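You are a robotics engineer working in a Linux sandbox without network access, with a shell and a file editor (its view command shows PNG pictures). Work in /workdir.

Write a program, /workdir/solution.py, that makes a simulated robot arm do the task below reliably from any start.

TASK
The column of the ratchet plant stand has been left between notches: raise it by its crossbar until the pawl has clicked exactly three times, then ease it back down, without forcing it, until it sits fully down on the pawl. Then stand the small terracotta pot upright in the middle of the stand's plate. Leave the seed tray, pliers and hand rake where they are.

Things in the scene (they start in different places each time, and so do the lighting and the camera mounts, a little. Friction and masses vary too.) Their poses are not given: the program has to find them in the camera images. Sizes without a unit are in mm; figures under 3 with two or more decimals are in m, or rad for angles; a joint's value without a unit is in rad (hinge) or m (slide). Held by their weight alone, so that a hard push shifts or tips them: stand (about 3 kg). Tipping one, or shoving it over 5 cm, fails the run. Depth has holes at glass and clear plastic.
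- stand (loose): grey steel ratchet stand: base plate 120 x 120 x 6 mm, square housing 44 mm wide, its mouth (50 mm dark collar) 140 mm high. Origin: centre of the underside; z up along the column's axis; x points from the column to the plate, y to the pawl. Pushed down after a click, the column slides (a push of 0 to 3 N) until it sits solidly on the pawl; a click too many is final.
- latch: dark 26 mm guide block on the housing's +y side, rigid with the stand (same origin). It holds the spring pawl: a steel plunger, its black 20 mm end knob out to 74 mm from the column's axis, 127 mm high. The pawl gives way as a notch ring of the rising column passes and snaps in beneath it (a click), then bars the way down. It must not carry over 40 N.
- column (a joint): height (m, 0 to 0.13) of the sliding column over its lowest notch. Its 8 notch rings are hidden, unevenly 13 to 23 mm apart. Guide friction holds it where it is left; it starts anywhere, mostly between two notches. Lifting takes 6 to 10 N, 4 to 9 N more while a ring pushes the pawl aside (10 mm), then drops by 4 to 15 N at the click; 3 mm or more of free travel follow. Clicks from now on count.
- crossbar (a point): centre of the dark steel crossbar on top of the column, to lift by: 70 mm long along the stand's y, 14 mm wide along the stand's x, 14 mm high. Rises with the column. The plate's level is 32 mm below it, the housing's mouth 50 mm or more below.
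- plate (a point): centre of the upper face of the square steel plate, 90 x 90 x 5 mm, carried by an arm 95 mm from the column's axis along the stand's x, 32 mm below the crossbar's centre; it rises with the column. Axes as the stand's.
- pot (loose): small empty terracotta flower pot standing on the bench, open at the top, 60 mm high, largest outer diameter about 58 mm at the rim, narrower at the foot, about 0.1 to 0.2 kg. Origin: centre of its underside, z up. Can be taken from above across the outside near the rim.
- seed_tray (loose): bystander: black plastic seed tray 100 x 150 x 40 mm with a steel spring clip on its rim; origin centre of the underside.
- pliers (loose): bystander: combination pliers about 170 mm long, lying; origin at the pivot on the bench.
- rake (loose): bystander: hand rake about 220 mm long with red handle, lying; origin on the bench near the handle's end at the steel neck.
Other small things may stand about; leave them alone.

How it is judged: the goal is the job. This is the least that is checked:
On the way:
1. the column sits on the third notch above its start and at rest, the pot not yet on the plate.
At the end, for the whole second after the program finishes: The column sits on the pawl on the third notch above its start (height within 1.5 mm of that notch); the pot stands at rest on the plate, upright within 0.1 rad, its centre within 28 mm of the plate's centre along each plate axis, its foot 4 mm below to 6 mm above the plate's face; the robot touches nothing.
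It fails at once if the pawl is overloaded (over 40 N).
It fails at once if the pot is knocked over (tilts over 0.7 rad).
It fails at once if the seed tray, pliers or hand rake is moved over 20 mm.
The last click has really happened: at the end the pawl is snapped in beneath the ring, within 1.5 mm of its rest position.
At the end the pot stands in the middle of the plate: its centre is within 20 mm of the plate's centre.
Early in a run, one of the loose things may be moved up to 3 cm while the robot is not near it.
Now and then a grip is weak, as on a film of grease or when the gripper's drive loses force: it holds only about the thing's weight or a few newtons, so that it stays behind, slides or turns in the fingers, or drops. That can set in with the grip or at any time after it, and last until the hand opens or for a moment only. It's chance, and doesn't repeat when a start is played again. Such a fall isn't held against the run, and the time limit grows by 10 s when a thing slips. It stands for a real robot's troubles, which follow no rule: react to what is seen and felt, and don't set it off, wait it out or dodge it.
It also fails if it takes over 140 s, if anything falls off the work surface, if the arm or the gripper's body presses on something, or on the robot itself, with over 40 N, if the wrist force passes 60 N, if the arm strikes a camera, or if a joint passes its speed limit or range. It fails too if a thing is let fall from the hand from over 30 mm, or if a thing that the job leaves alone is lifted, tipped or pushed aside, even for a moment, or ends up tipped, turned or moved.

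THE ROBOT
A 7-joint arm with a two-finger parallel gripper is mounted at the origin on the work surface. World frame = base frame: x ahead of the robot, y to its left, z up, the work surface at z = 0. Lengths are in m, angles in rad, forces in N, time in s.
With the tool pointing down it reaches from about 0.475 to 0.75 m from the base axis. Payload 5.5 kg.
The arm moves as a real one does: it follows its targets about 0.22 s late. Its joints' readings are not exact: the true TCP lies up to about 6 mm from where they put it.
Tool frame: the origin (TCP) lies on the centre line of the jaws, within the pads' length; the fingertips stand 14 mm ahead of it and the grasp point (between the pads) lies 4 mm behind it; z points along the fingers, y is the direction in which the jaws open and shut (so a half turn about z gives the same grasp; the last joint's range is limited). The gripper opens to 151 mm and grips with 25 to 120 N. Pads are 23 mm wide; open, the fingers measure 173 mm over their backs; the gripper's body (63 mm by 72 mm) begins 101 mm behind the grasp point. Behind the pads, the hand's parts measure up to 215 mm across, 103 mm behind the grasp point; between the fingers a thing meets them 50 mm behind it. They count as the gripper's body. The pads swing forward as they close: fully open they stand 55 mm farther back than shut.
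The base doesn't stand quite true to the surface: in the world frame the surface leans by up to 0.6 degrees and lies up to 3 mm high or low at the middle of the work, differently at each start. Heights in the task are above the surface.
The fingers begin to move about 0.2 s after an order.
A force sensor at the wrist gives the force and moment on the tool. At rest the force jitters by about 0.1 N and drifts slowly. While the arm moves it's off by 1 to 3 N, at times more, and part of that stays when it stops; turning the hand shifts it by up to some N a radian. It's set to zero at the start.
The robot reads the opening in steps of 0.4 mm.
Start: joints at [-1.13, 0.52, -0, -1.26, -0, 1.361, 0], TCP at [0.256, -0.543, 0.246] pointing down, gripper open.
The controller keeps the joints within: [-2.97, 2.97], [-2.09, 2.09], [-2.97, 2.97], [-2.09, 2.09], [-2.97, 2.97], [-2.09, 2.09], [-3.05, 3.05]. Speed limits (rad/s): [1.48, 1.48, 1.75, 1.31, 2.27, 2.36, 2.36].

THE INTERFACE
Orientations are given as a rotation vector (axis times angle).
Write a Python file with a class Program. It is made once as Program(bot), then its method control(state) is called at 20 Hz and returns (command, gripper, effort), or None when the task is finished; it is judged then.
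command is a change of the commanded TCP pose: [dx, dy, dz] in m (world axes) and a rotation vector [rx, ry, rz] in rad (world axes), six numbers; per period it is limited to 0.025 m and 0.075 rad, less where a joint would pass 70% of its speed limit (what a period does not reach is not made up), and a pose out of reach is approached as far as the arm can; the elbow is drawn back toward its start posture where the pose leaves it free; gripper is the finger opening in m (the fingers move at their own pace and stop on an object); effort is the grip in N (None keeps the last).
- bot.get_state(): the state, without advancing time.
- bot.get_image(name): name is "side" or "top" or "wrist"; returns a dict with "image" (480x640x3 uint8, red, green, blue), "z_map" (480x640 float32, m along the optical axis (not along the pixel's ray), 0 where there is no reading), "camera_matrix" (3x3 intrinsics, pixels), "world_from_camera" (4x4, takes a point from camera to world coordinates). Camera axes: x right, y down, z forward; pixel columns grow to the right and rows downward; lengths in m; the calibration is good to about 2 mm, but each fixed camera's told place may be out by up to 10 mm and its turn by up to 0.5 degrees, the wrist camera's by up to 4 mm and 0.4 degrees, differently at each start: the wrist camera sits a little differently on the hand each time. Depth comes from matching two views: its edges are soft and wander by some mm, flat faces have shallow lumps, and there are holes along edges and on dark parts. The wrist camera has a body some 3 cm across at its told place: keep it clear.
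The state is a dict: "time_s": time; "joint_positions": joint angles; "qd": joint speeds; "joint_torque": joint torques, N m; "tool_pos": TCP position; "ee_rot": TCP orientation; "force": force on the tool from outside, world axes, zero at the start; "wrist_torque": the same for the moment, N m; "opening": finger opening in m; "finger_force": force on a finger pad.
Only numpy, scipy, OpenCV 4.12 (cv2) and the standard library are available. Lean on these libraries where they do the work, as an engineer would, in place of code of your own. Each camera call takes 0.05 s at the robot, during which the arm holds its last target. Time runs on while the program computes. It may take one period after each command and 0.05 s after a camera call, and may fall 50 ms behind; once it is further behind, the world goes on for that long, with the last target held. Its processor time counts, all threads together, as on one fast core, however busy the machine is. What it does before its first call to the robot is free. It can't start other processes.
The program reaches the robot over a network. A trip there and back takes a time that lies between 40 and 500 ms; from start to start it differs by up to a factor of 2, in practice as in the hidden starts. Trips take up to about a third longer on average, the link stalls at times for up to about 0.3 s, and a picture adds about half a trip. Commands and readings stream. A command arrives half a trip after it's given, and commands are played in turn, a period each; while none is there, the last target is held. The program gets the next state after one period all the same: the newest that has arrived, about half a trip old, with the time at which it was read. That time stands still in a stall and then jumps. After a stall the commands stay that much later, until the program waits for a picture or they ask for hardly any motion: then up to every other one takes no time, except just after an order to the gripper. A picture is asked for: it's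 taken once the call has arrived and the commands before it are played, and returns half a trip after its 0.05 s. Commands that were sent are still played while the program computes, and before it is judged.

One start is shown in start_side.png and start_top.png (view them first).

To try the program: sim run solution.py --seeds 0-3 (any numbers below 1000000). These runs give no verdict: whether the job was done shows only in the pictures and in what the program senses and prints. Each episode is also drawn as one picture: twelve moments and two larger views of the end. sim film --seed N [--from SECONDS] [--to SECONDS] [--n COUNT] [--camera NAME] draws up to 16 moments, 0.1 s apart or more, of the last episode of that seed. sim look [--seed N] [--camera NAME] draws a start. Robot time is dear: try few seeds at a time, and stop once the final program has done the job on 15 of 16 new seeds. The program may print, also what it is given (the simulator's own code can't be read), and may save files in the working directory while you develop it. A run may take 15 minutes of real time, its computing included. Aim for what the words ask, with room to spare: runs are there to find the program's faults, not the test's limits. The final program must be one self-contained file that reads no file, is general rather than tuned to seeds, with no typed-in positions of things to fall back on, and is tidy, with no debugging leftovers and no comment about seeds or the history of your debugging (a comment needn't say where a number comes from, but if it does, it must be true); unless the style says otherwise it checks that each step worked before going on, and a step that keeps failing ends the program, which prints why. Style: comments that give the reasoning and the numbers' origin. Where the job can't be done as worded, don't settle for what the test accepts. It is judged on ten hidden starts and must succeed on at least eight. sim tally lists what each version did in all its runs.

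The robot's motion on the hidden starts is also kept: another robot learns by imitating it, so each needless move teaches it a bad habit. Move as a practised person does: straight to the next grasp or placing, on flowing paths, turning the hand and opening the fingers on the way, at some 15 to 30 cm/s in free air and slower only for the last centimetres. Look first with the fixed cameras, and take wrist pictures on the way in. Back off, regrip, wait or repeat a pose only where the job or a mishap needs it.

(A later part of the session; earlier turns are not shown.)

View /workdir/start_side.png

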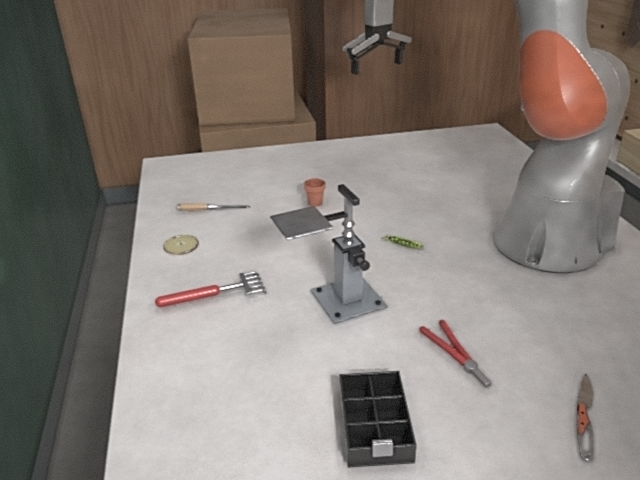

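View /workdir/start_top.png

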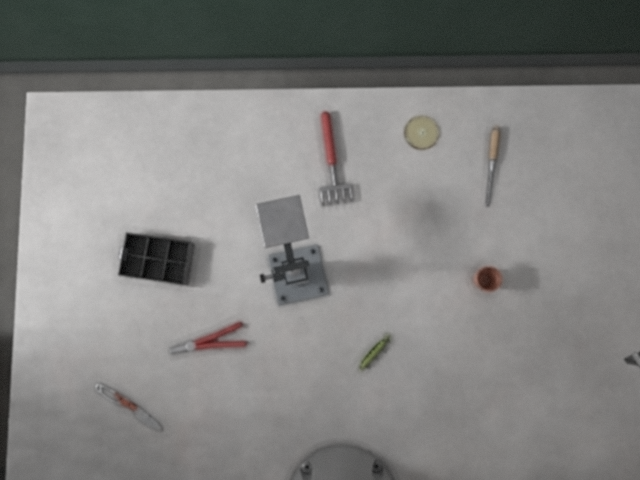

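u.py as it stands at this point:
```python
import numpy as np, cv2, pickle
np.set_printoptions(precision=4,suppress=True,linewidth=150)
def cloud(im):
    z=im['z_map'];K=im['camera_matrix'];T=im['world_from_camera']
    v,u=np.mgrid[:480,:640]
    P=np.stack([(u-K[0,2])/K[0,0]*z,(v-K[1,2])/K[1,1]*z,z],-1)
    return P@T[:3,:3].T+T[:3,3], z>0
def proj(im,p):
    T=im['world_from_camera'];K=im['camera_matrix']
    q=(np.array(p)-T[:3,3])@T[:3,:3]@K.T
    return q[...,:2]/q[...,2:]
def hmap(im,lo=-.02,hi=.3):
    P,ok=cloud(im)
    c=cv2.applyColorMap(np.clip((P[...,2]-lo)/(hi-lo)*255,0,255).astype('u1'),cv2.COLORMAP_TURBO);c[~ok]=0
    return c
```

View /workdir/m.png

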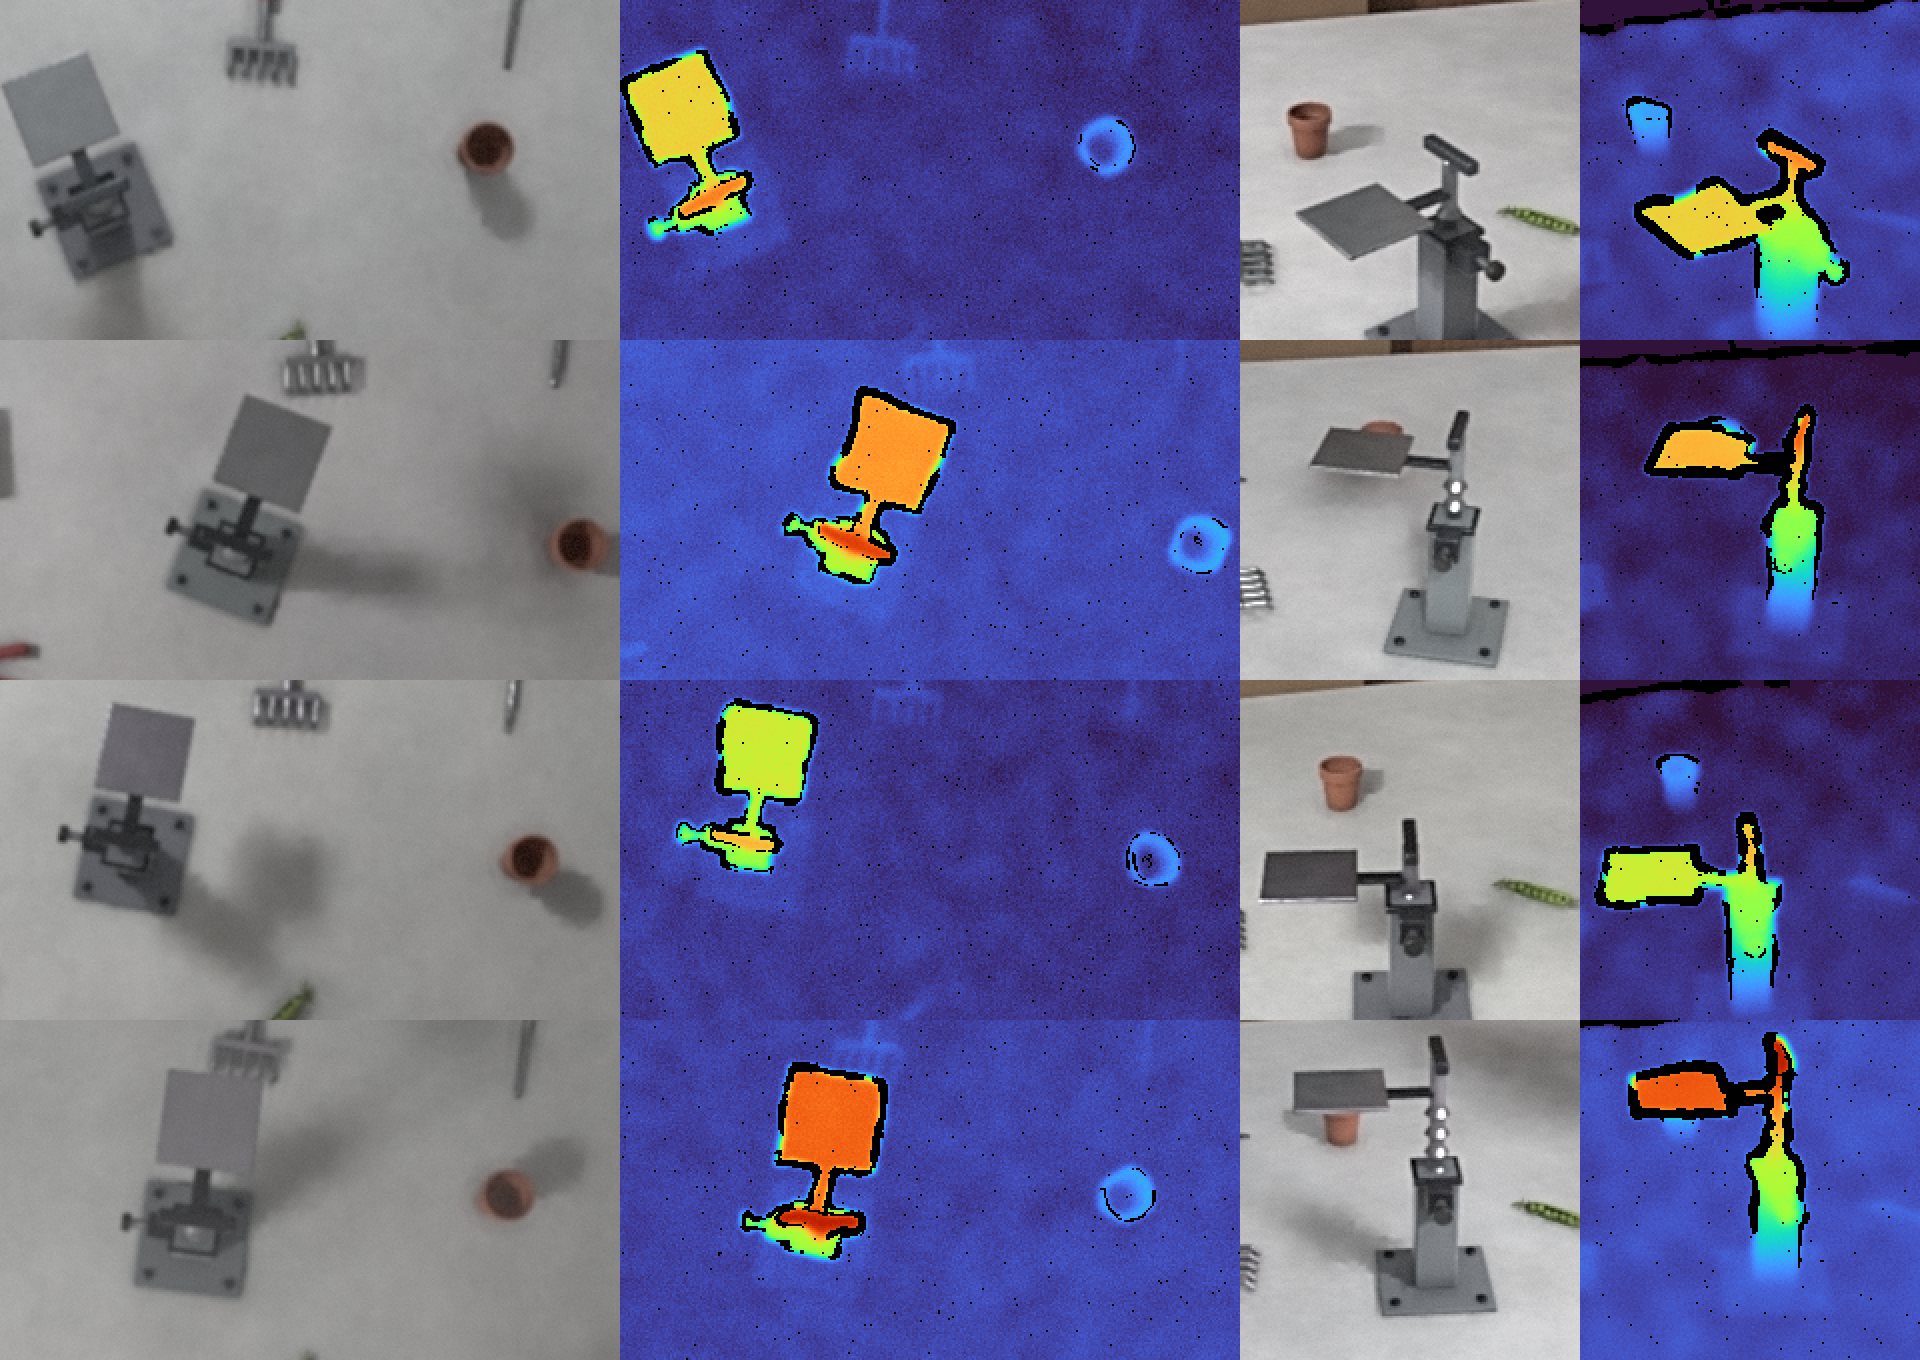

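```bash
cd /workdir; cat > p0.py <<'E'
import numpy as np, cv2, pickle
from scipy import ndimage
from scipy.spatial.transform import Rotation as Rot
def cloud(im):
    z=im['z_map'];K=im['camera_matrix'];T=im['world_from_camera']
    v,u=np.mgrid[:480,:640]
    P=np.stack([(u-K[0,2])/K[0,0]*z,(v-K[1,2])/K[1,1]*z,z],-1)
    return P@T[:3,:3].T+T[:3,3], z>0
def coarse(im):
    P,ok=cloud(im); r=np.hypot(P[...,0],P[...,1])
    work=ok&(r>.3)&(r<.9)&(P[...,0]>.1)
    q=P[work&(abs(P[...,2])<.04)][::20]
    for tol in(.01,.005,.004):
        c=np.linalg.lstsq(np.c_[q[:,:2],np.ones(len(q))],q[:,2],rcond=None)[0]
        q=q[abs(q[:,:2]@c[:2]+c[2]-q[:,2])<tol]
    P[...,2]-=P[...,:2]@c[:2]+c[2]; H=P[...,2]
    lab,n=ndimage.label(work&(H>.145)&(H<.35))
    k=np.argmax(np.bincount(lab.ravel())[1:])+1
    q=P[lab==k]; z=np.median(q[:,2])
    m=cv2.morphologyEx(((lab==k)&(abs(H-z)<.008)).astype('u1'),cv2.MORPH_CLOSE,np.ones((3,3)))
    m=cv2.morphologyEx(m,cv2.MORPH_OPEN,cv2.getStructuringElement(2,(17,17)))>0
    pl=P[m&ok].mean(0)
    bar=P[work&(abs(H-z-.036)<.01)&(np.linalg.norm(P[...,:2]-pl[:2],axis=-1)<.13)].mean(0)
    rgb=im['image'].astype(float)
    red=(rgb[...,0]>1.25*rgb[...,1])&work&(H>.035)&(H<.075)
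    pot=np.median(P[red],0)
    return c,pl,bar,np.arctan2(*(pl-bar)[1::-1]),pot,red.sum()
def down(yaw): return Rot.from_euler('z',yaw)*Rot.from_euler('x',np.pi)
class Program:
    def __init__(s,bot):
        s.bot=bot; s.st=bot.get_state(); s.p=s.st['tool_pos'].copy(); R=Rot.from_rotvec(s.st['ee_rot']).as_matrix(); s.yaw=np.arctan2(R[1,0],R[0,0]); s.g=.151;s.e=40; s.gen=s.run(); s.log=[]; s.ims=[]
    def control(s,st):
        s.st=st; s.log.append(dict(st,cmd=s.p.copy(),g=s.g))
        try: return next(s.gen),s.g,s.e
        except StopIteration:
            pickle.dump((s.log,s.ims),open('d/e_%d.pkl'%int(s.ims[0]['world_from_camera'][0,3]*1e6),'wb'))
    def pic(s,n):
        im=s.bot.get_image(n); im['st']=s.bot.get_state(); s.ims.append(im); return im
    def move(s,p,yaw,T):
        p0,y0=s.p.copy(),s.yaw;n=int(T*20)
        for i in range(1,n+1):
            t=i/n;t=t*t*(3-2*t); q=p0+(p-p0)*t;y=y0+(yaw-y0)*t
            d=np.r_[q-s.p,0,0,y-s.yaw]; s.p=q;s.yaw=y; yield d
    def wait(s,T):
        for i in range(int(T*20)): yield np.zeros(6)
    def run(s):
        c,pl,bar,yaw,pot,_=coarse(s.pic('top'))
        s.g=.06
        yield from s.move(np.r_[bar[:2],pl[2]+.032+.07],yaw-np.pi/2,3)
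        yield from s.wait(.4)
        s.pic('wrist')
        yield from s.wait(.6)
        for g in(.014,.0,.085):
            s.g=g; yield from s.wait(1.6); s.pic('wrist')
        yield from s.move(np.r_[pot[:2],s.p[2]],s.yaw,1.5)
        yield from s.move(np.r_[pot[:2],.12],s.yaw,1)
        yield from s.wait(.5); s.pic('wrist')
if __name__=='__main__':
    np.set_printoptions(precision=4,suppress=True,linewidth=150)
    for i in range(1,7): print(*coarse(pickle.load(open(f'd/c{i}.pkl','rb'))['top']))
E
python3 p0.py; sim run p0.py --seeds 1-2
```

```text
[-0.0097  0.0068  0.0011] [0.5682 0.1593 0.1831] [0.4816 0.1249 0.2188] 0.3778991656558201 [ 0.5527 -0.3096  0.0431] 190
[0.0029 0.0093 0.0054] [ 0.5566 -0.0198  0.2028] [0.4692 0.0157 0.2386] -0.38641443587659197 [ 0.4777 -0.364   0.043 ] 258
[ 0.0073 -0.0034  0.0058] [0.5417 0.006  0.1654] [0.4462 0.0004 0.1992] 0.05827865156935104 [ 0.5103 -0.3611  0.0423] 159
[-0.0088  0.0001  0.0028] [0.6079 0.0135 0.2048] [0.5229 0.0495 0.2382] -0.39990424347823933 [ 0.5481 -0.3495  0.0427] 199
[-0.0012  0.0086 -0.0024] [0.6079 0.0704 0.1637] [0.512  0.0901 0.1958] -0.2035380043615691 [ 0.5064 -0.3694  0.0419] 178
[-0.0051 -0.0031  0.0049] [0.5844 0.008  0.2304] [0.4882 0.0178 0.2652] -0.1015891940608252 [ 0.5454 -0.3354  0.0425] 191
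seed 1: ran (17.2 s)
  peaks (forces smoothed over 0.04 s; joint_speed as a share of its limit): {'wrist_N': 2.12, 'joint_speed': 0.49}
seed 2: ran (17.09 s)
  peaks (forces smoothed over 0.04 s; joint_speed as a share of its limit): {'wrist_N': 1.79, 'joint_speed': 0.45}
seed 1 drawn, picture: /workdir/pics/film_8_1.png
seed 2 drawn, picture: /workdir/pics/film_8_2.png
2 run
```

```bash
cd /workdir; python3 -c "
from u import *
from scipy.spatial.transform import Rotation as Rot
rows=[]
for f in ('416305','404972'):
    log,ims=pickle.load(open(f'd/e_{f}.pkl','rb'))
    sel=[ims[i] for i in (1,2,5)]
    rows+=[np.hstack([i['image'][...,::-1] for i in sel]),np.hstack([hmap(i,hi=h) for i,h in zip(sel,(.35,.35,.15))])]
    for im in ims[1:]:
        st=im['st'];R=Rot.from_rotvec(st['ee_rot']).as_matrix();P,ok=cloud(im);Q=(P[ok]-st['tool_pos'])@R
        q=Q[(Q[:,2]<.03)&(Q[:,2]>-.03)&(abs(Q[:,0])<.03)]
        print(st['opening'],(im['world_from_camera'][:3,3]-st['tool_pos'])@R,np.percentile(q,[1,50,99],axis=0).ravel())
cv2.imwrite('m.png',np.vstack(rows))
for l in log[:175:2]: print(l['time_s'],l['cmd'],l['tool_pos']-l['cmd'],l['force'],l['g'],l['opening'],l['finger_force'])
"
```

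View /workdir/m.png

```text
0.059943 [ 0.094   0.0128 -0.209 ] [-0.0228 -0.0576 -0.0298  0.0078 -0.0338 -0.0167  0.0117  0.0509  0.0244]
0.013949 [ 0.0935  0.0125 -0.209 ] [-0.0249 -0.0375 -0.0298  0.0072 -0.0117 -0.0202  0.0114  0.0203  0.0205]
0.0 [ 0.0935  0.0125 -0.209 ] [-0.0211 -0.0391 -0.0297  0.0084 -0.0046 -0.0218  0.0116  0.0235  0.0217]
0.084825 [ 0.0935  0.0125 -0.209 ] [-0.0253 -0.0838 -0.0296  0.0064 -0.0466 -0.0163  0.0109  0.0651  0.0223]
0.084825 [ 0.0935  0.0125 -0.2094] [-0.023  -0.0854 -0.0297  0.0062 -0.0466 -0.0161  0.0111  0.082   0.0225]
0.059943 [ 0.094   0.0124 -0.209 ] [-0.0241 -0.0624 -0.0297  0.0063 -0.0297 -0.0167  0.0108  0.0693  0.0236]
0.013949 [ 0.0935  0.0125 -0.209 ] [-0.0227 -0.0345 -0.0298  0.0067 -0.0075 -0.0202  0.0108  0.0259  0.025 ]
0.0 [ 0.0935  0.0125 -0.209 ] [-0.0222 -0.0217 -0.0298  0.0082 -0.0008 -0.022   0.0111  0.0278  0.0197]
0.084825 [ 0.0935  0.0125 -0.209 ] [-0.0231 -0.0723 -0.0298  0.0058 -0.0421 -0.0166  0.0106  0.0656  0.0211]
0.084825 [ 0.0935  0.0124 -0.2095] [-0.0248 -0.0781 -0.0298  0.0056 -0.042  -0.0165  0.0104  0.0671  0.0204]
0.0 [ 0.256  -0.5426  0.246 ] [0. 0. 0.] [0. 0. 0.] 0.151 0.1508 0.0
0.525 [ 0.2567 -0.5408  0.2462] [-0.0007 -0.0018 -0.0002] [-0.084  -0.0716  0.0355] 0.06 0.1508 0.0
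0.6333 [ 0.2587 -0.5355  0.2468] [-0.0027 -0.0071 -0.0008] [-0.0027  0.0798  0.0013] 0.06 0.1508 0.0
0.7 [ 0.262  -0.527   0.2476] [-0.006  -0.0156 -0.0016] [ 0.052   0.0601 -0.0019] 0.06 0.1508 0.0
0.8333 [ 0.2664 -0.5155  0.2489] [-0.0104 -0.0271 -0.0029] [-0.01   -0.1124  0.0209] 0.06 0.1508 0.0
0.9333 [ 0.2718 -0.5013  0.2504] [-0.0157 -0.0413 -0.0044] [-0.1619 -0.1985  0.0703] 0.06 0.1508 0.0
1.025 [ 0.2782 -0.4846  0.2521] [-0.022  -0.0575 -0.0061] [-0.0742 -0.3904  0.2999] 0.06 0.1508 0.0
1.125 [ 0.2854 -0.4656  0.2541] [-0.0284 -0.0744 -0.0079] [-0.2889 -0.8142  0.1422] 0.06 0.141752 0.0
1.2083 [ 0.2934 -0.4447  0.2563] [-0.0351 -0.0918 -0.0097] [-0.9759 -1.1068  0.0668] 0.06 0.130819 0.0
1.325 [ 0.3021 -0.422   0.2587] [-0.0405 -0.1062 -0.0112] [-0.4675 -1.4338 -0.6249] 0.06 0.111215 0.0
1.4333 [ 0.3113 -0.3979  0.2613] [-0.0453 -0.1192 -0.0125] [ 0.0898 -1.0733 -1.2094] 0.06 0.089726 0.0
1.5333 [ 0.321  -0.3725  0.2639] [-0.0498 -0.1315 -0.0137] [ 0.1839 -0.2844 -1.6325] 0.06 0.072384 0.0
1.6333 [ 0.3311 -0.3461  0.2667] [-0.0538 -0.1422 -0.0148] [ 0.1651 -0.8975 -0.6581] 0.06 0.06032 0.0
1.7333 [ 0.3414 -0.319   0.2696] [-0.0571 -0.1514 -0.0157] [-0.1915 -1.0687 -0.5402] 0.06 0.059943 0.0
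1.8333 [ 0.352  -0.2913  0.2725] [-0.0597 -0.159  -0.0164] [ 0.7054 -0.5682 -0.6393] 0.06 0.059943 0.0
1.9083 [ 0.3626 -0.2635  0.2754] [-0.064  -0.1706 -0.0176] [-1.0196 -1.086   1.2878] 0.06 0.059943 0.0
2.0333 [ 0.3733 -0.2356  0.2784] [-0.0633 -0.1694 -0.0174] [-0.3581  0.1408 -0.2015] 0.06 0.059943 0.0
2.125 [ 0.3838 -0.208   0.2813] [-0.065  -0.1744 -0.018 ] [-0.4592  0.1079 -0.4264] 0.06 0.059943 0.0
2.2333 [ 0.3942 -0.1808  0.2841] [-0.0645 -0.1735 -0.0179] [-0.5296  0.384  -0.5444] 0.06 0.059943 0.0
2.3333 [ 0.4043 -0.1544  0.2869] [-0.0643 -0.1732 -0.0179] [ 0.443   0.2817 -0.7266] 0.06 0.059943 0.0
2.425 [ 0.414  -0.129   0.2896] [-0.0643 -0.1737 -0.018 ] [-0.6948  1.0766  0.7173] 0.06 0.059943 0.0
2.5167 [ 0.4232 -0.1049  0.2921] [-0.0638 -0.1726 -0.0179] [-0.0251 -0.6384  0.8126] 0.06 0.059943 0.0
2.5917 [ 0.4318 -0.0822  0.2945] [-0.0646 -0.1746 -0.0181] [0.0984 0.327  0.3531] 0.06 0.059943 0.0
2.725 [ 0.4398 -0.0613  0.2967] [-0.0585 -0.1589 -0.0165] [ 0.8374  1.0143 -1.1809] 0.06 0.059943 0.0
2.8333 [ 0.4471 -0.0424  0.2987] [-0.0547 -0.1485 -0.0155] [-0.9973  0.7679 -1.21  ] 0.06 0.059943 0.0
2.925 [ 0.4534 -0.0256  0.3005] [-0.0519 -0.141  -0.0148] [-0.5925  1.2009 -0.2536] 0.06 0.059943 0.0
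3.025 [ 0.4589 -0.0114  0.302 ] [-0.0477 -0.1297 -0.0136] [ 0.2186 -0.3141  0.0182] 0.06 0.059943 0.0
3.1333 [0.4633 0.0001 0.3032] [-0.0421 -0.1148 -0.012 ] [ 0.4652 -0.0108  0.6452] 0.06 0.059943 0.0
3.2333 [0.4665 0.0086 0.3041] [-0.0368 -0.1004 -0.0105] [ 0.4621 -1.7688 -0.444 ] 0.06 0.059943 0.0
3.3333 [0.4685 0.0139 0.3046] [-0.0308 -0.0844 -0.0088] [ 0.851  -0.7035  0.2888] 0.06 0.059943 0.0
3.4333 [0.4692 0.0157 0.3048] [-0.0243 -0.0667 -0.007 ] [-0.2491  1.1005  0.2396] 0.06 0.059943 0.0
3.5167 [0.4692 0.0157 0.3048] [-0.0189 -0.0521 -0.0054] [0.912  1.4072 0.7533] 0.06 0.059943 0.0
3.6083 [0.4692 0.0157 0.3048] [-0.0137 -0.038  -0.0039] [-0.209   0.1257  0.2312] 0.06 0.059943 0.0
3.7333 [0.4692 0.0157 0.3048] [-0.0079 -0.0221 -0.0023] [-0.1939 -0.1085  0.0013] 0.06 0.059943 0.0
3.8333 [0.4692 0.0157 0.3048] [-0.0045 -0.0127 -0.0013] [-0.2656  0.7302  0.6708] 0.06 0.059943 0.0
4.6167 [0.4692 0.0157 0.3048] [-0. -0. -0.] [ 0.1026 -0.1995  0.2418] 0.06 0.059943 0.0
4.725 [0.4692 0.0157 0.3048] [-0. -0.  0.] [ 0.0942 -0.2346  0.2234] 0.06 0.059943 0.0
4.825 [0.4692 0.0157 0.3048] [-0. -0. -0.] [ 0.0907 -0.1148  0.0552] 0.06 0.059943 0.0
4.925 [0.4692 0.0157 0.3048] [-0.  0.  0.] [-0.0102 -0.2262  0.2242] 0.06 0.059943 0.0
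5.0083 [0.4692 0.0157 0.3048] [-0. -0. -0.] [ 0.0957 -0.3612  0.1001] 0.06 0.059943 0.0
5.1167 [0.4692 0.0157 0.3048] [-0. -0. -0.] [ 0.0229 -0.3179  0.1294] 0.06 0.059943 0.0
5.225 [0.4692 0.0157 0.3048] [ 0. -0. -0.] [-0.0206 -0.1361  0.0477] 0.014 0.059943 0.0
5.325 [0.4692 0.0157 0.3048] [ 0. -0. -0.] [ 0.123  -0.214   0.2168] 0.014 0.059943 0.0
5.4 [0.4692 0.0157 0.3048] [ 0. -0. -0.] [ 0.0196 -0.1614  0.1726] 0.014 0.059943 0.0
5.5167 [0.4692 0.0157 0.3048] [-0. -0. -0.] [-0.0058 -0.1458  0.3266] 0.014 0.059943 0.0
5.5917 [0.4692 0.0157 0.3048] [ 0. -0.  0.] [-0.0133 -0.1504  0.1491] 0.014 0.059943 0.0
5.725 [0.4692 0.0157 0.3048] [-0. -0. -0.] [ 0.0554 -0.1472  0.2265] 0.014 0.059943 0.0
5.8083 [0.4692 0.0157 0.3048] [-0.  0. -0.] [ 0.0298 -0.1543  0.1028] 0.014 0.050895 0.0
5.925 [0.4692 0.0157 0.3048] [-0.  0. -0.] [-0.1656 -0.2193  0.1969] 0.014 0.032422 0.0
6.025 [0.4692 0.0157 0.3048] [-0.  0. -0.] [ 0.069  -0.1635  0.2018] 0.014 0.016211 0.0
6.125 [0.4692 0.0157 0.3048] [-0. -0. -0.] [ 0.1033 -0.1938  0.206 ] 0.014 0.013949 0.0
6.2083 [0.4692 0.0157 0.3048] [ 0. -0. -0.] [ 0.0317 -0.1788  0.2683] 0.014 0.013949 0.0
6.325 [0.4692 0.0157 0.3048] [-0.  0. -0.] [ 0.0666 -0.2161  0.2086] 0.014 0.013949 0.0
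6.4167 [0.4692 0.0157 0.3048] [-0. -0. -0.] [ 0.0979 -0.246   0.2009] 0.014 0.013949 0.0
6.525 [0.4692 0.0157 0.3048] [ 0. -0.  0.] [-0.0007 -0.2181  0.1941] 0.014 0.013949 0.0
6.6167 [0.4692 0.0157 0.3048] [ 0. -0. -0.] [-0.0134 -0.2335  0.2669] 0.014 0.013949 0.0
6.725 [0.4692 0.0157 0.3048] [-0. -0. -0.] [-0.0439 -0.1137  0.2134] 0.014 0.013949 0.0
7.5 [0.4692 0.0157 0.3048] [-0. -0. -0.] [-0.021  -0.2352  0.2744] 0.0 0.013949 0.0
7.6083 [0.4692 0.0157 0.3048] [-0. -0.  0.] [ 0.1262 -0.0948  0.4057] 0.0 0.013949 0.0
7.7 [0.4692 0.0157 0.3048] [-0. -0. -0.] [ 0.0141 -0.0062  0.1691] 0.0 0.013949 0.0
7.8083 [0.4692 0.0157 0.3048] [-0.  0. -0.] [-0.0189 -0.1779  0.1409] 0.0 0.013949 0.0
7.9083 [0.4692 0.0157 0.3048] [-0. -0. -0.] [-0.0555 -0.1067  0.2199] 0.0 0.013949 0.0
8.0 [0.4692 0.0157 0.3048] [-0.  0. -0.] [ 0.086  -0.2139  0.1859] 0.0 0.013949 0.0
8.0917 [0.4692 0.0157 0.3048] [-0.  0. -0.] [-0.0838 -0.0838  0.3445] 0.0 0.001131 0.0
8.2 [0.4692 0.0157 0.3048] [ 0. -0.  0.] [ 0.0591 -0.1291  0.3405] 0.0 0.0 0.0
8.3083 [0.4692 0.0157 0.3048] [-0. -0. -0.] [-0.015  -0.0986  0.1729] 0.0 0.0 0.0
8.3667 [0.4692 0.0157 0.3048] [-0. -0. -0.] [-0.0582 -0.0876  0.2368] 0.0 -0.0 0.0
8.5083 [0.4692 0.0157 0.3048] [-0. -0. -0.] [-0.1077 -0.2365  0.1121] 0.0 -0.0 0.0
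8.5917 [0.4692 0.0157 0.3048] [-0. -0.  0.] [ 0.0417 -0.2093  0.1504] 0.0 0.0 0.0
8.7 [0.4692 0.0157 0.3048] [-0.  0. -0.] [ 0.0051 -0.2337  0.276 ] 0.0 0.0 0.0
8.7917 [0.4692 0.0157 0.3048] [-0. -0. -0.] [-0.0146 -0.1333  0.3165] 0.0 0.0 0.0
8.8667 [0.4692 0.0157 0.3048] [-0. -0. -0.] [ 0.0361 -0.1208  0.3342] 0.0 -0.0 0.0
8.975 [0.4692 0.0157 0.3048] [-0. -0. -0.] [ 0.0368 -0.2544  0.2965] 0.0 0.0 0.0
9.7667 [0.4692 0.0157 0.3048] [-0. -0. -0.] [ 0.0888 -0.1294  0.1769] 0.085 0.0 0.0
9.8583 [0.4692 0.0157 0.3048] [-0.  0. -0.] [-0.0123 -0.1794  0.1886] 0.085 0.0 0.0
9.9583 [0.4692 0.0157 0.3048] [-0. -0. -0.] [-0.0632 -0.1826  0.1647] 0.085 0.0 0.0
10.0667 [0.4692 0.0157 0.3048] [-0.  0. -0.] [-0.1033 -0.272   0.1723] 0.085 -0.0 0.0
10.1667 [0.4692 0.0157 0.3048] [-0. -0. -0.] [-0.0974 -0.1372  0.2546] 0.085 -0.0 0.0
10.2667 [0.4692 0.0157 0.3048] [-0. -0. -0.] [-0.0123 -0.2193  0.1295] 0.085 0.000754 0.0
10.3667 [0.4692 0.0157 0.3048] [-0.  0.  0.] [-0.0833 -0.1578  0.2414] 0.085 0.015457 0.0
10.4667 [0.4692 0.0157 0.3048] [-0.  0. -0.] [-0.1065 -0.2399  0.246 ] 0.085 0.031668 0.0
10.5667 [0.4692 0.0157 0.3048] [-0.  0. -0.] [-0.0324 -0.1774  0.1912] 0.085 0.047502 0.0
10.6583 [0.4692 0.0157 0.3048] [-0. -0. -0.] [-0.0244 -0.0931  0.2751] 0.085 0.062205 0.0
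10.7583 [0.4692 0.0157 0.3048] [-0. -0. -0.] [-0.1273 -0.0654  0.2914] 0.085 0.078416 0.0
10.8583 [0.4692 0.0157 0.3048] [-0. -0.  0.] [-0.114  -0.1388  0.2532] 0.085 0.084825 0.0
10.9583 [0.4692 0.0157 0.3048] [-0. -0. -0.] [-0.022  -0.2959  0.1387] 0.085 0.084825 0.0
11.0667 [0.4692 0.0157 0.3048] [-0. -0.  0.] [-0.1401 -0.2731  0.1939] 0.085 0.084825 0.0
11.1583 [0.4692 0.0157 0.3048] [-0. -0.  0.] [-0.1081 -0.2079  0.1975] 0.085 0.084825 0.0
```

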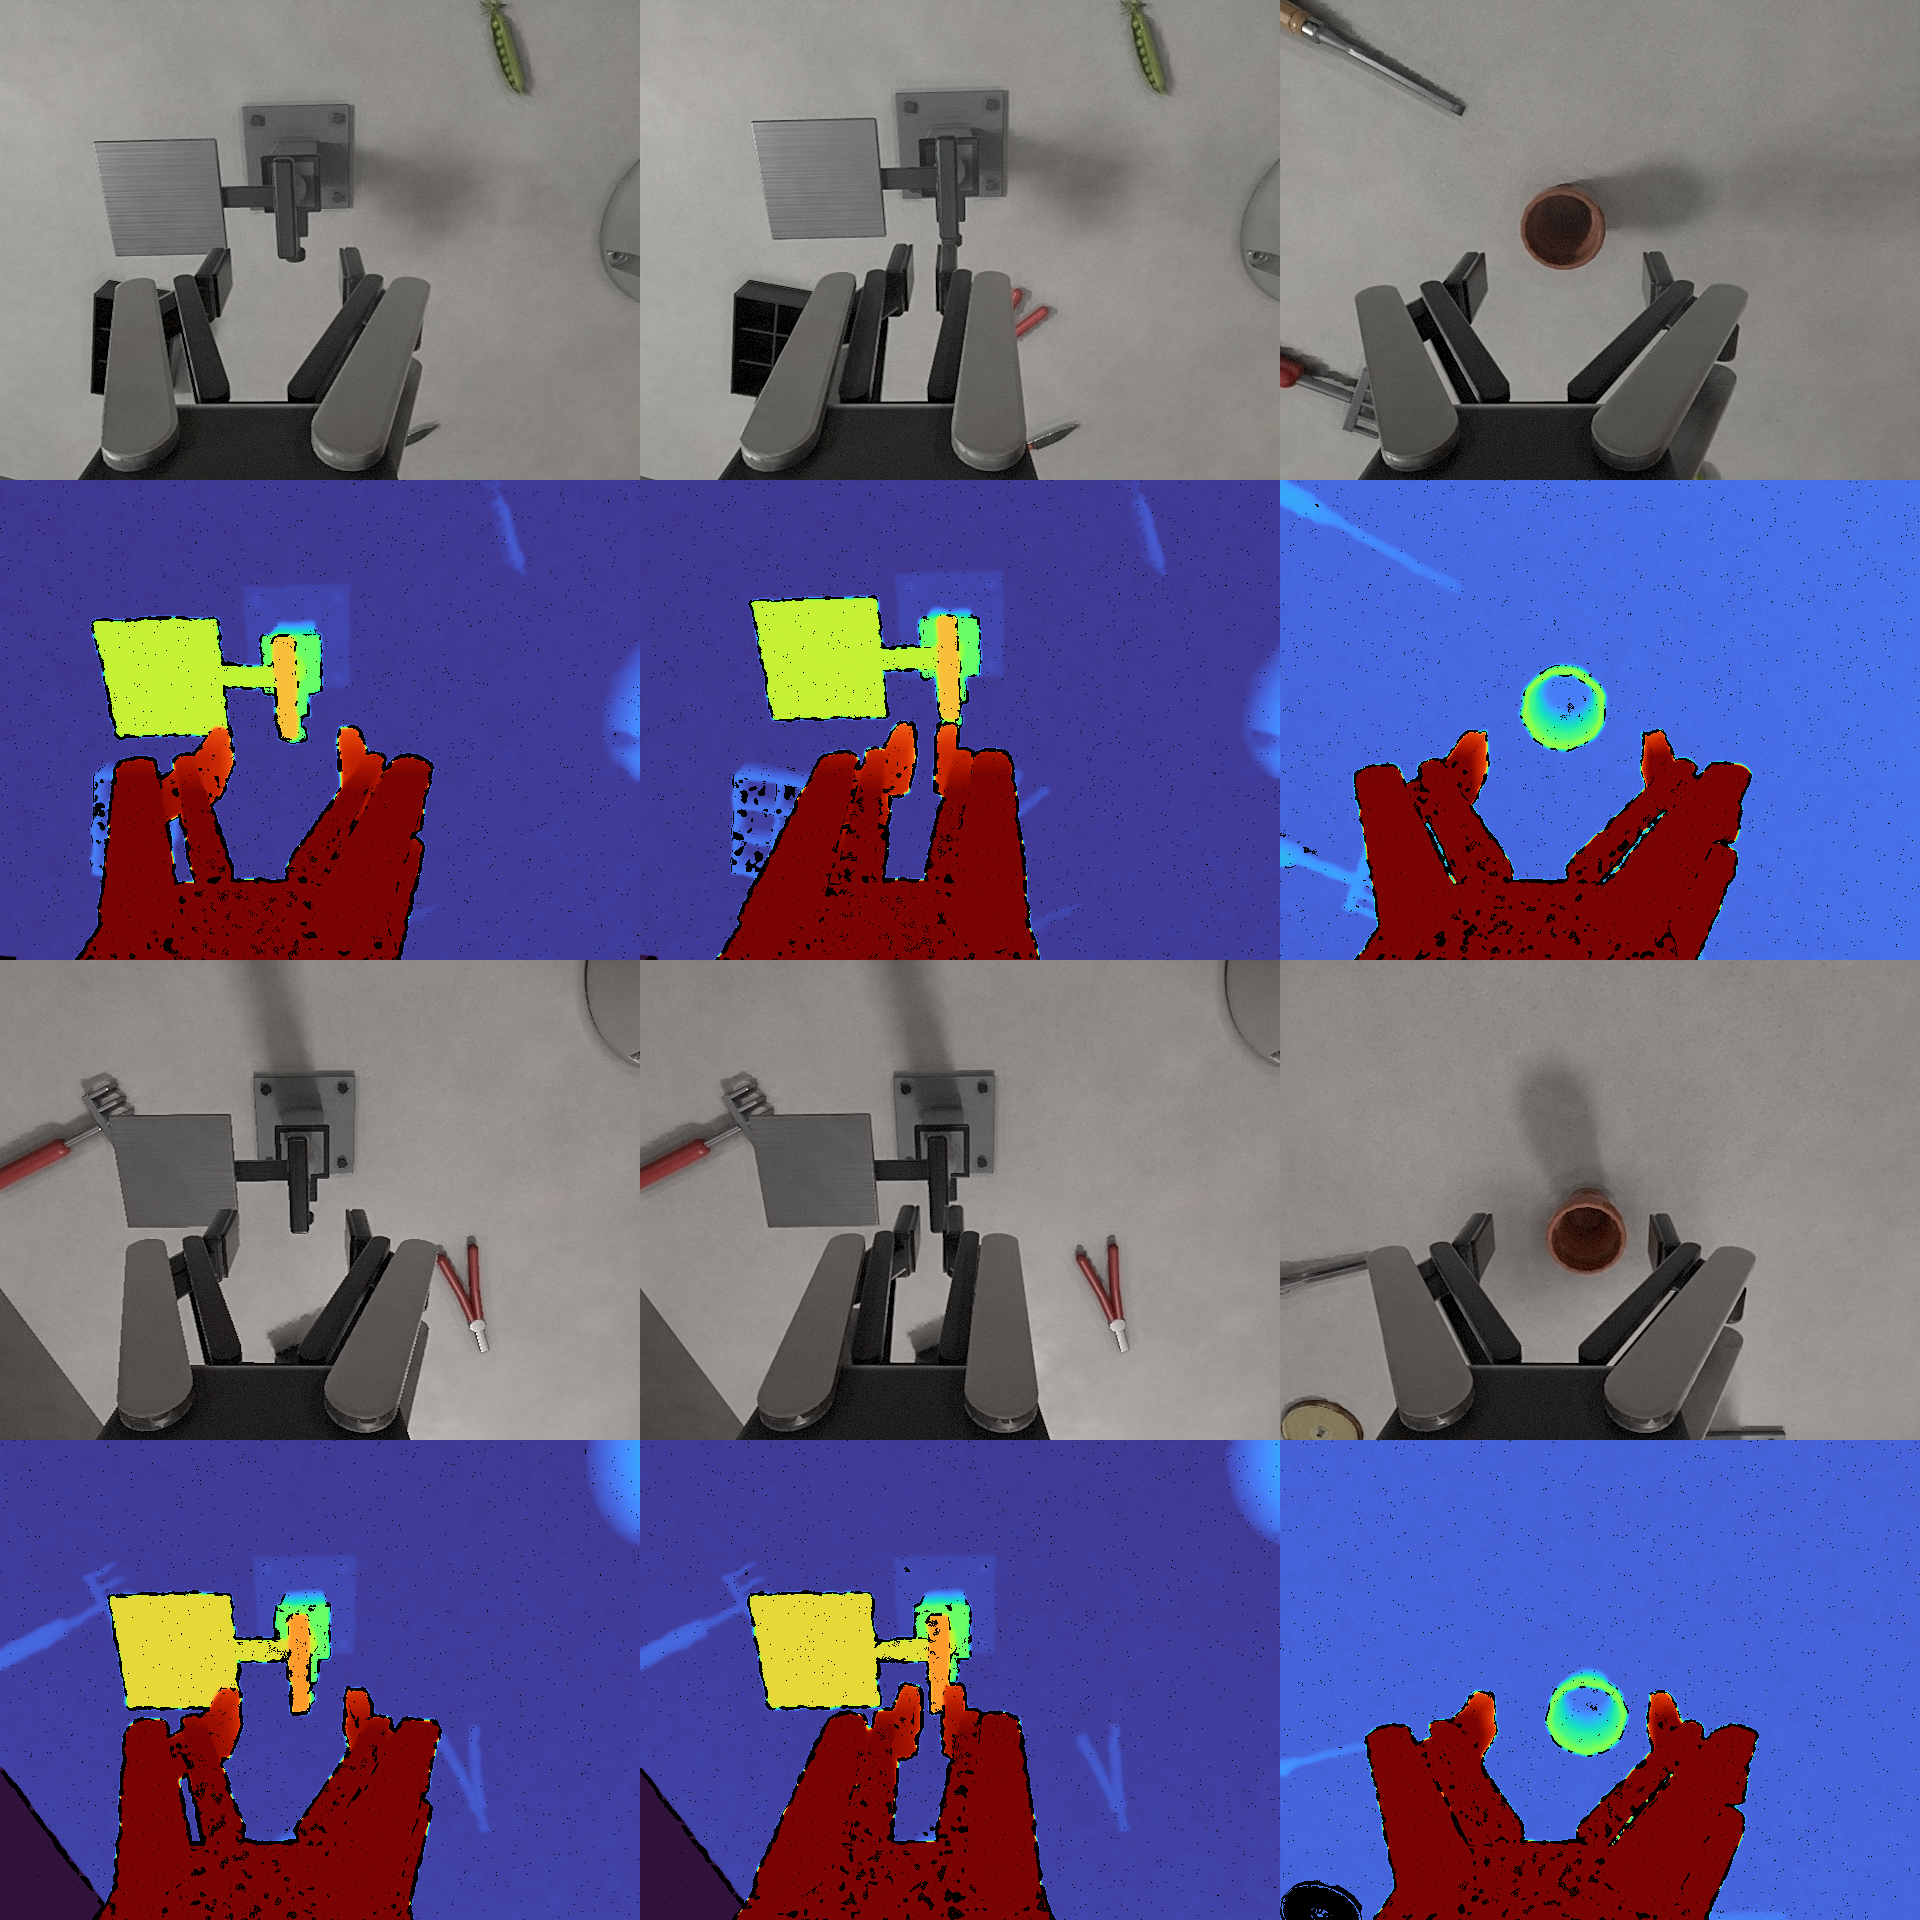

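```bash
cd /workdir; ls . d; cat > a.py <<'E'
from u import *
from scipy.spatial.transform import Rotation as Rot
rows=[]
for f in ('416305','404972'):
    log,ims=pickle.load(open(f'd/e_{f}.pkl','rb'))
    st=ims[3]['st'];T=np.eye(4);T[:3,:3]=Rot.from_rotvec(st['ee_rot']).as_matrix();T[:3,3]=st['tool_pos']
    TC=np.linalg.inv(T)@ims[3]['world_from_camera'];print(TC);r=[]
    for im in ims[1:5]:
        P,ok=cloud(im);zp=st['tool_pos'][2]-.102
        q=P[ok&(abs(P[...,2]-zp)<.015)&(P[...,0]>.35)];zp=np.median(q[:,2])
        b=P[ok&(abs(P[...,2]-zp-.039)<.004)&(P[...,0]>.35)]
        print(im['world_from_camera'][:3,3],'plate z',zp,'bar',b.mean(0),np.median(b[:,2])-zp,cv2.minAreaRect((b[:,:2]*1000).astype('f4')))
        Q,ok=cloud(dict(im,world_from_camera=TC));o=im['st']['opening']
        q=Q[ok&(Q[...,2]<.03)&(Q[...,2]>-.05)&(abs(Q[...,0])<.03)]
        c=np.zeros((640,480,3),'u1')
        for k in range(-60,61,10): cv2.line(c,(240+4*k,0),(240+4*k,640),(70,0,0)); cv2.line(c,(0,200+4*k),(480,200+4*k),(70,0,0) if k else (0,0,200))
        for x,y,z in q*4000:
            if abs(y)<239:
                c[int(200+z),int(240+y)]=255
                if z>-80:c[int(510+x),int(240+y)]=(0,255,0)
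        r.append(c)
        for lo,hi in((-.015,0),(-.01,.01),(0,.012)):
            w=q[(q[:,2]>lo)&(q[:,2]<hi)&(q[:,0]>.005)]
            print('   ',o,(np.median(w[w[:,1]>0,1])+np.median(w[w[:,1]<0,1]))/2,len(w))
    rows.append(np.hstack(r))
cv2.imwrite('m.png',np.vstack(rows))
cv2.imwrite('m2.png',cv2.resize(np.vstack([np.hstack([pickle.load(open(f'd/e_{f}.pkl','rb'))[1][i]['image'][230:340,170:410,::-1] for i in (1,2)]) for f in ('416305','404972')]),None,fx=4,fy=4,interpolation=2))
E
python3 a.py
```

View /workdir/m.png

View /workdir/m2.png

```text
.:
cap.py
d
m.png
p0.py
pics
start_side.png
start_top.png
u.py

d:
c1.pkl
c2.pkl
c3.pkl
c4.pkl
c5.pkl
c6.pkl
e_404972.pkl
e_416305.pkl
[[ 0.0006 -0.9395 -0.3426  0.0935]
 [ 1.      0.0006  0.0002  0.0125]
 [ 0.     -0.3426  0.9395 -0.209 ]
 [ 0.      0.      0.      1.    ]]
[0.5044 0.0328 0.4941] plate z 0.18487943573765606 bar [0.4943 0.1104 0.2239] 0.039203125470163414 ((488.58856201171875, 167.62216186523438), (192.178955078125, 157.4831085205078), 41.50543212890625)
    0.059943 -0.003079035188912378 454
    0.059943 -0.0033065675669233085 377
    0.059943 -0.0035614777796420718 107
[0.5045 0.0334 0.4941] plate z 0.18499094522130355 bar [0.485  0.0933 0.2241] 0.03930127836118741 ((444.1463623046875, 151.39572143554688), (164.13735961914062, 195.3273162841797), 82.52898406982422)
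    0.013949 -0.002864943839641268 436
    0.013949 -0.0029654935996159815 460
    0.013949 -0.0028327240672531215 203
[0.5045 0.0334 0.4941] plate z 0.1850309469907 bar [0.4851 0.0938 0.2242] 0.03928412895790734 ((498.9879150390625, 166.533935546875), (204.8946990966797, 58.86774444580078), 74.57391357421875)
    0.0 -0.0016056588177154074 428
    0.0 -0.0014682909223529116 499
    0.0 -0.001494214835688559 230
[0.5045 0.0334 0.4941] plate z 0.1850753261998546 bar [0.485  0.0941 0.2242] 0.03932880941885872 ((507.4736633300781, 224.152099609375), (313.828125, 145.8918914794922), 60.36166763305664)
    0.084825 -0.003008144791720395 399
    0.084825 -0.0027996494943435257 252
    0.084825 -0.0029391724126348363 44
[[ 0.0006 -0.9395 -0.3426  0.0935]
 [ 1.      0.0006  0.0002  0.0125]
 [ 0.     -0.3426  0.9395 -0.209 ]
 [ 0.      0.      0.      1.    ]]
[ 0.4223 -0.0667  0.5138] plate z 0.20632104681046837 bar [0.4644 0.0095 0.2448] 0.03860932851047272 ((500.25750732421875, 80.22740936279297), (219.2203826904297, 243.27198791503906), 56.263526916503906)
    0.059943 0.000890917110985507 444
    0.059943 0.0007856659541132828 369
    0.059943 0.0005658319398085046 98
[ 0.4224 -0.0662  0.5139] plate z 0.2064084280856702 bar [0.4641 0.0084 0.2449] 0.03864068251473182 ((536.3421020507812, 74.07887268066406), (188.93215942382812, 174.3057861328125), 89.63931274414062)
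    0.013949 0.0007661488485279089 408
    0.013949 0.00036135665887742936 440
    0.013949 7.512289083794286e-05 186
[ 0.4224 -0.0662  0.5139] plate z 0.206402245524875 bar [0.4612 0.0015 0.2448] 0.038560108509804875 ((557.01904296875, 46.637168884277344), (221.8992462158203, 123.97260284423828), 2.8100457191467285)
    0.0 0.00015892806215708375 421
    0.0 0.00020475007786835246 471
    0.0 0.00019139440737820246 209
[ 0.4224 -0.0662  0.5139] plate z 0.20641762609906422 bar [0.465  0.0097 0.2449] 0.038640475019973725 ((480.94500732421875, 61.73685836791992), (179.09765625, 153.083251953125), 20.14266586303711)
    0.084825 0.0006216374549462382 385
    0.084825 0.0004307084711467693 243
    0.084825 -1.179823255893428e-05 37
```

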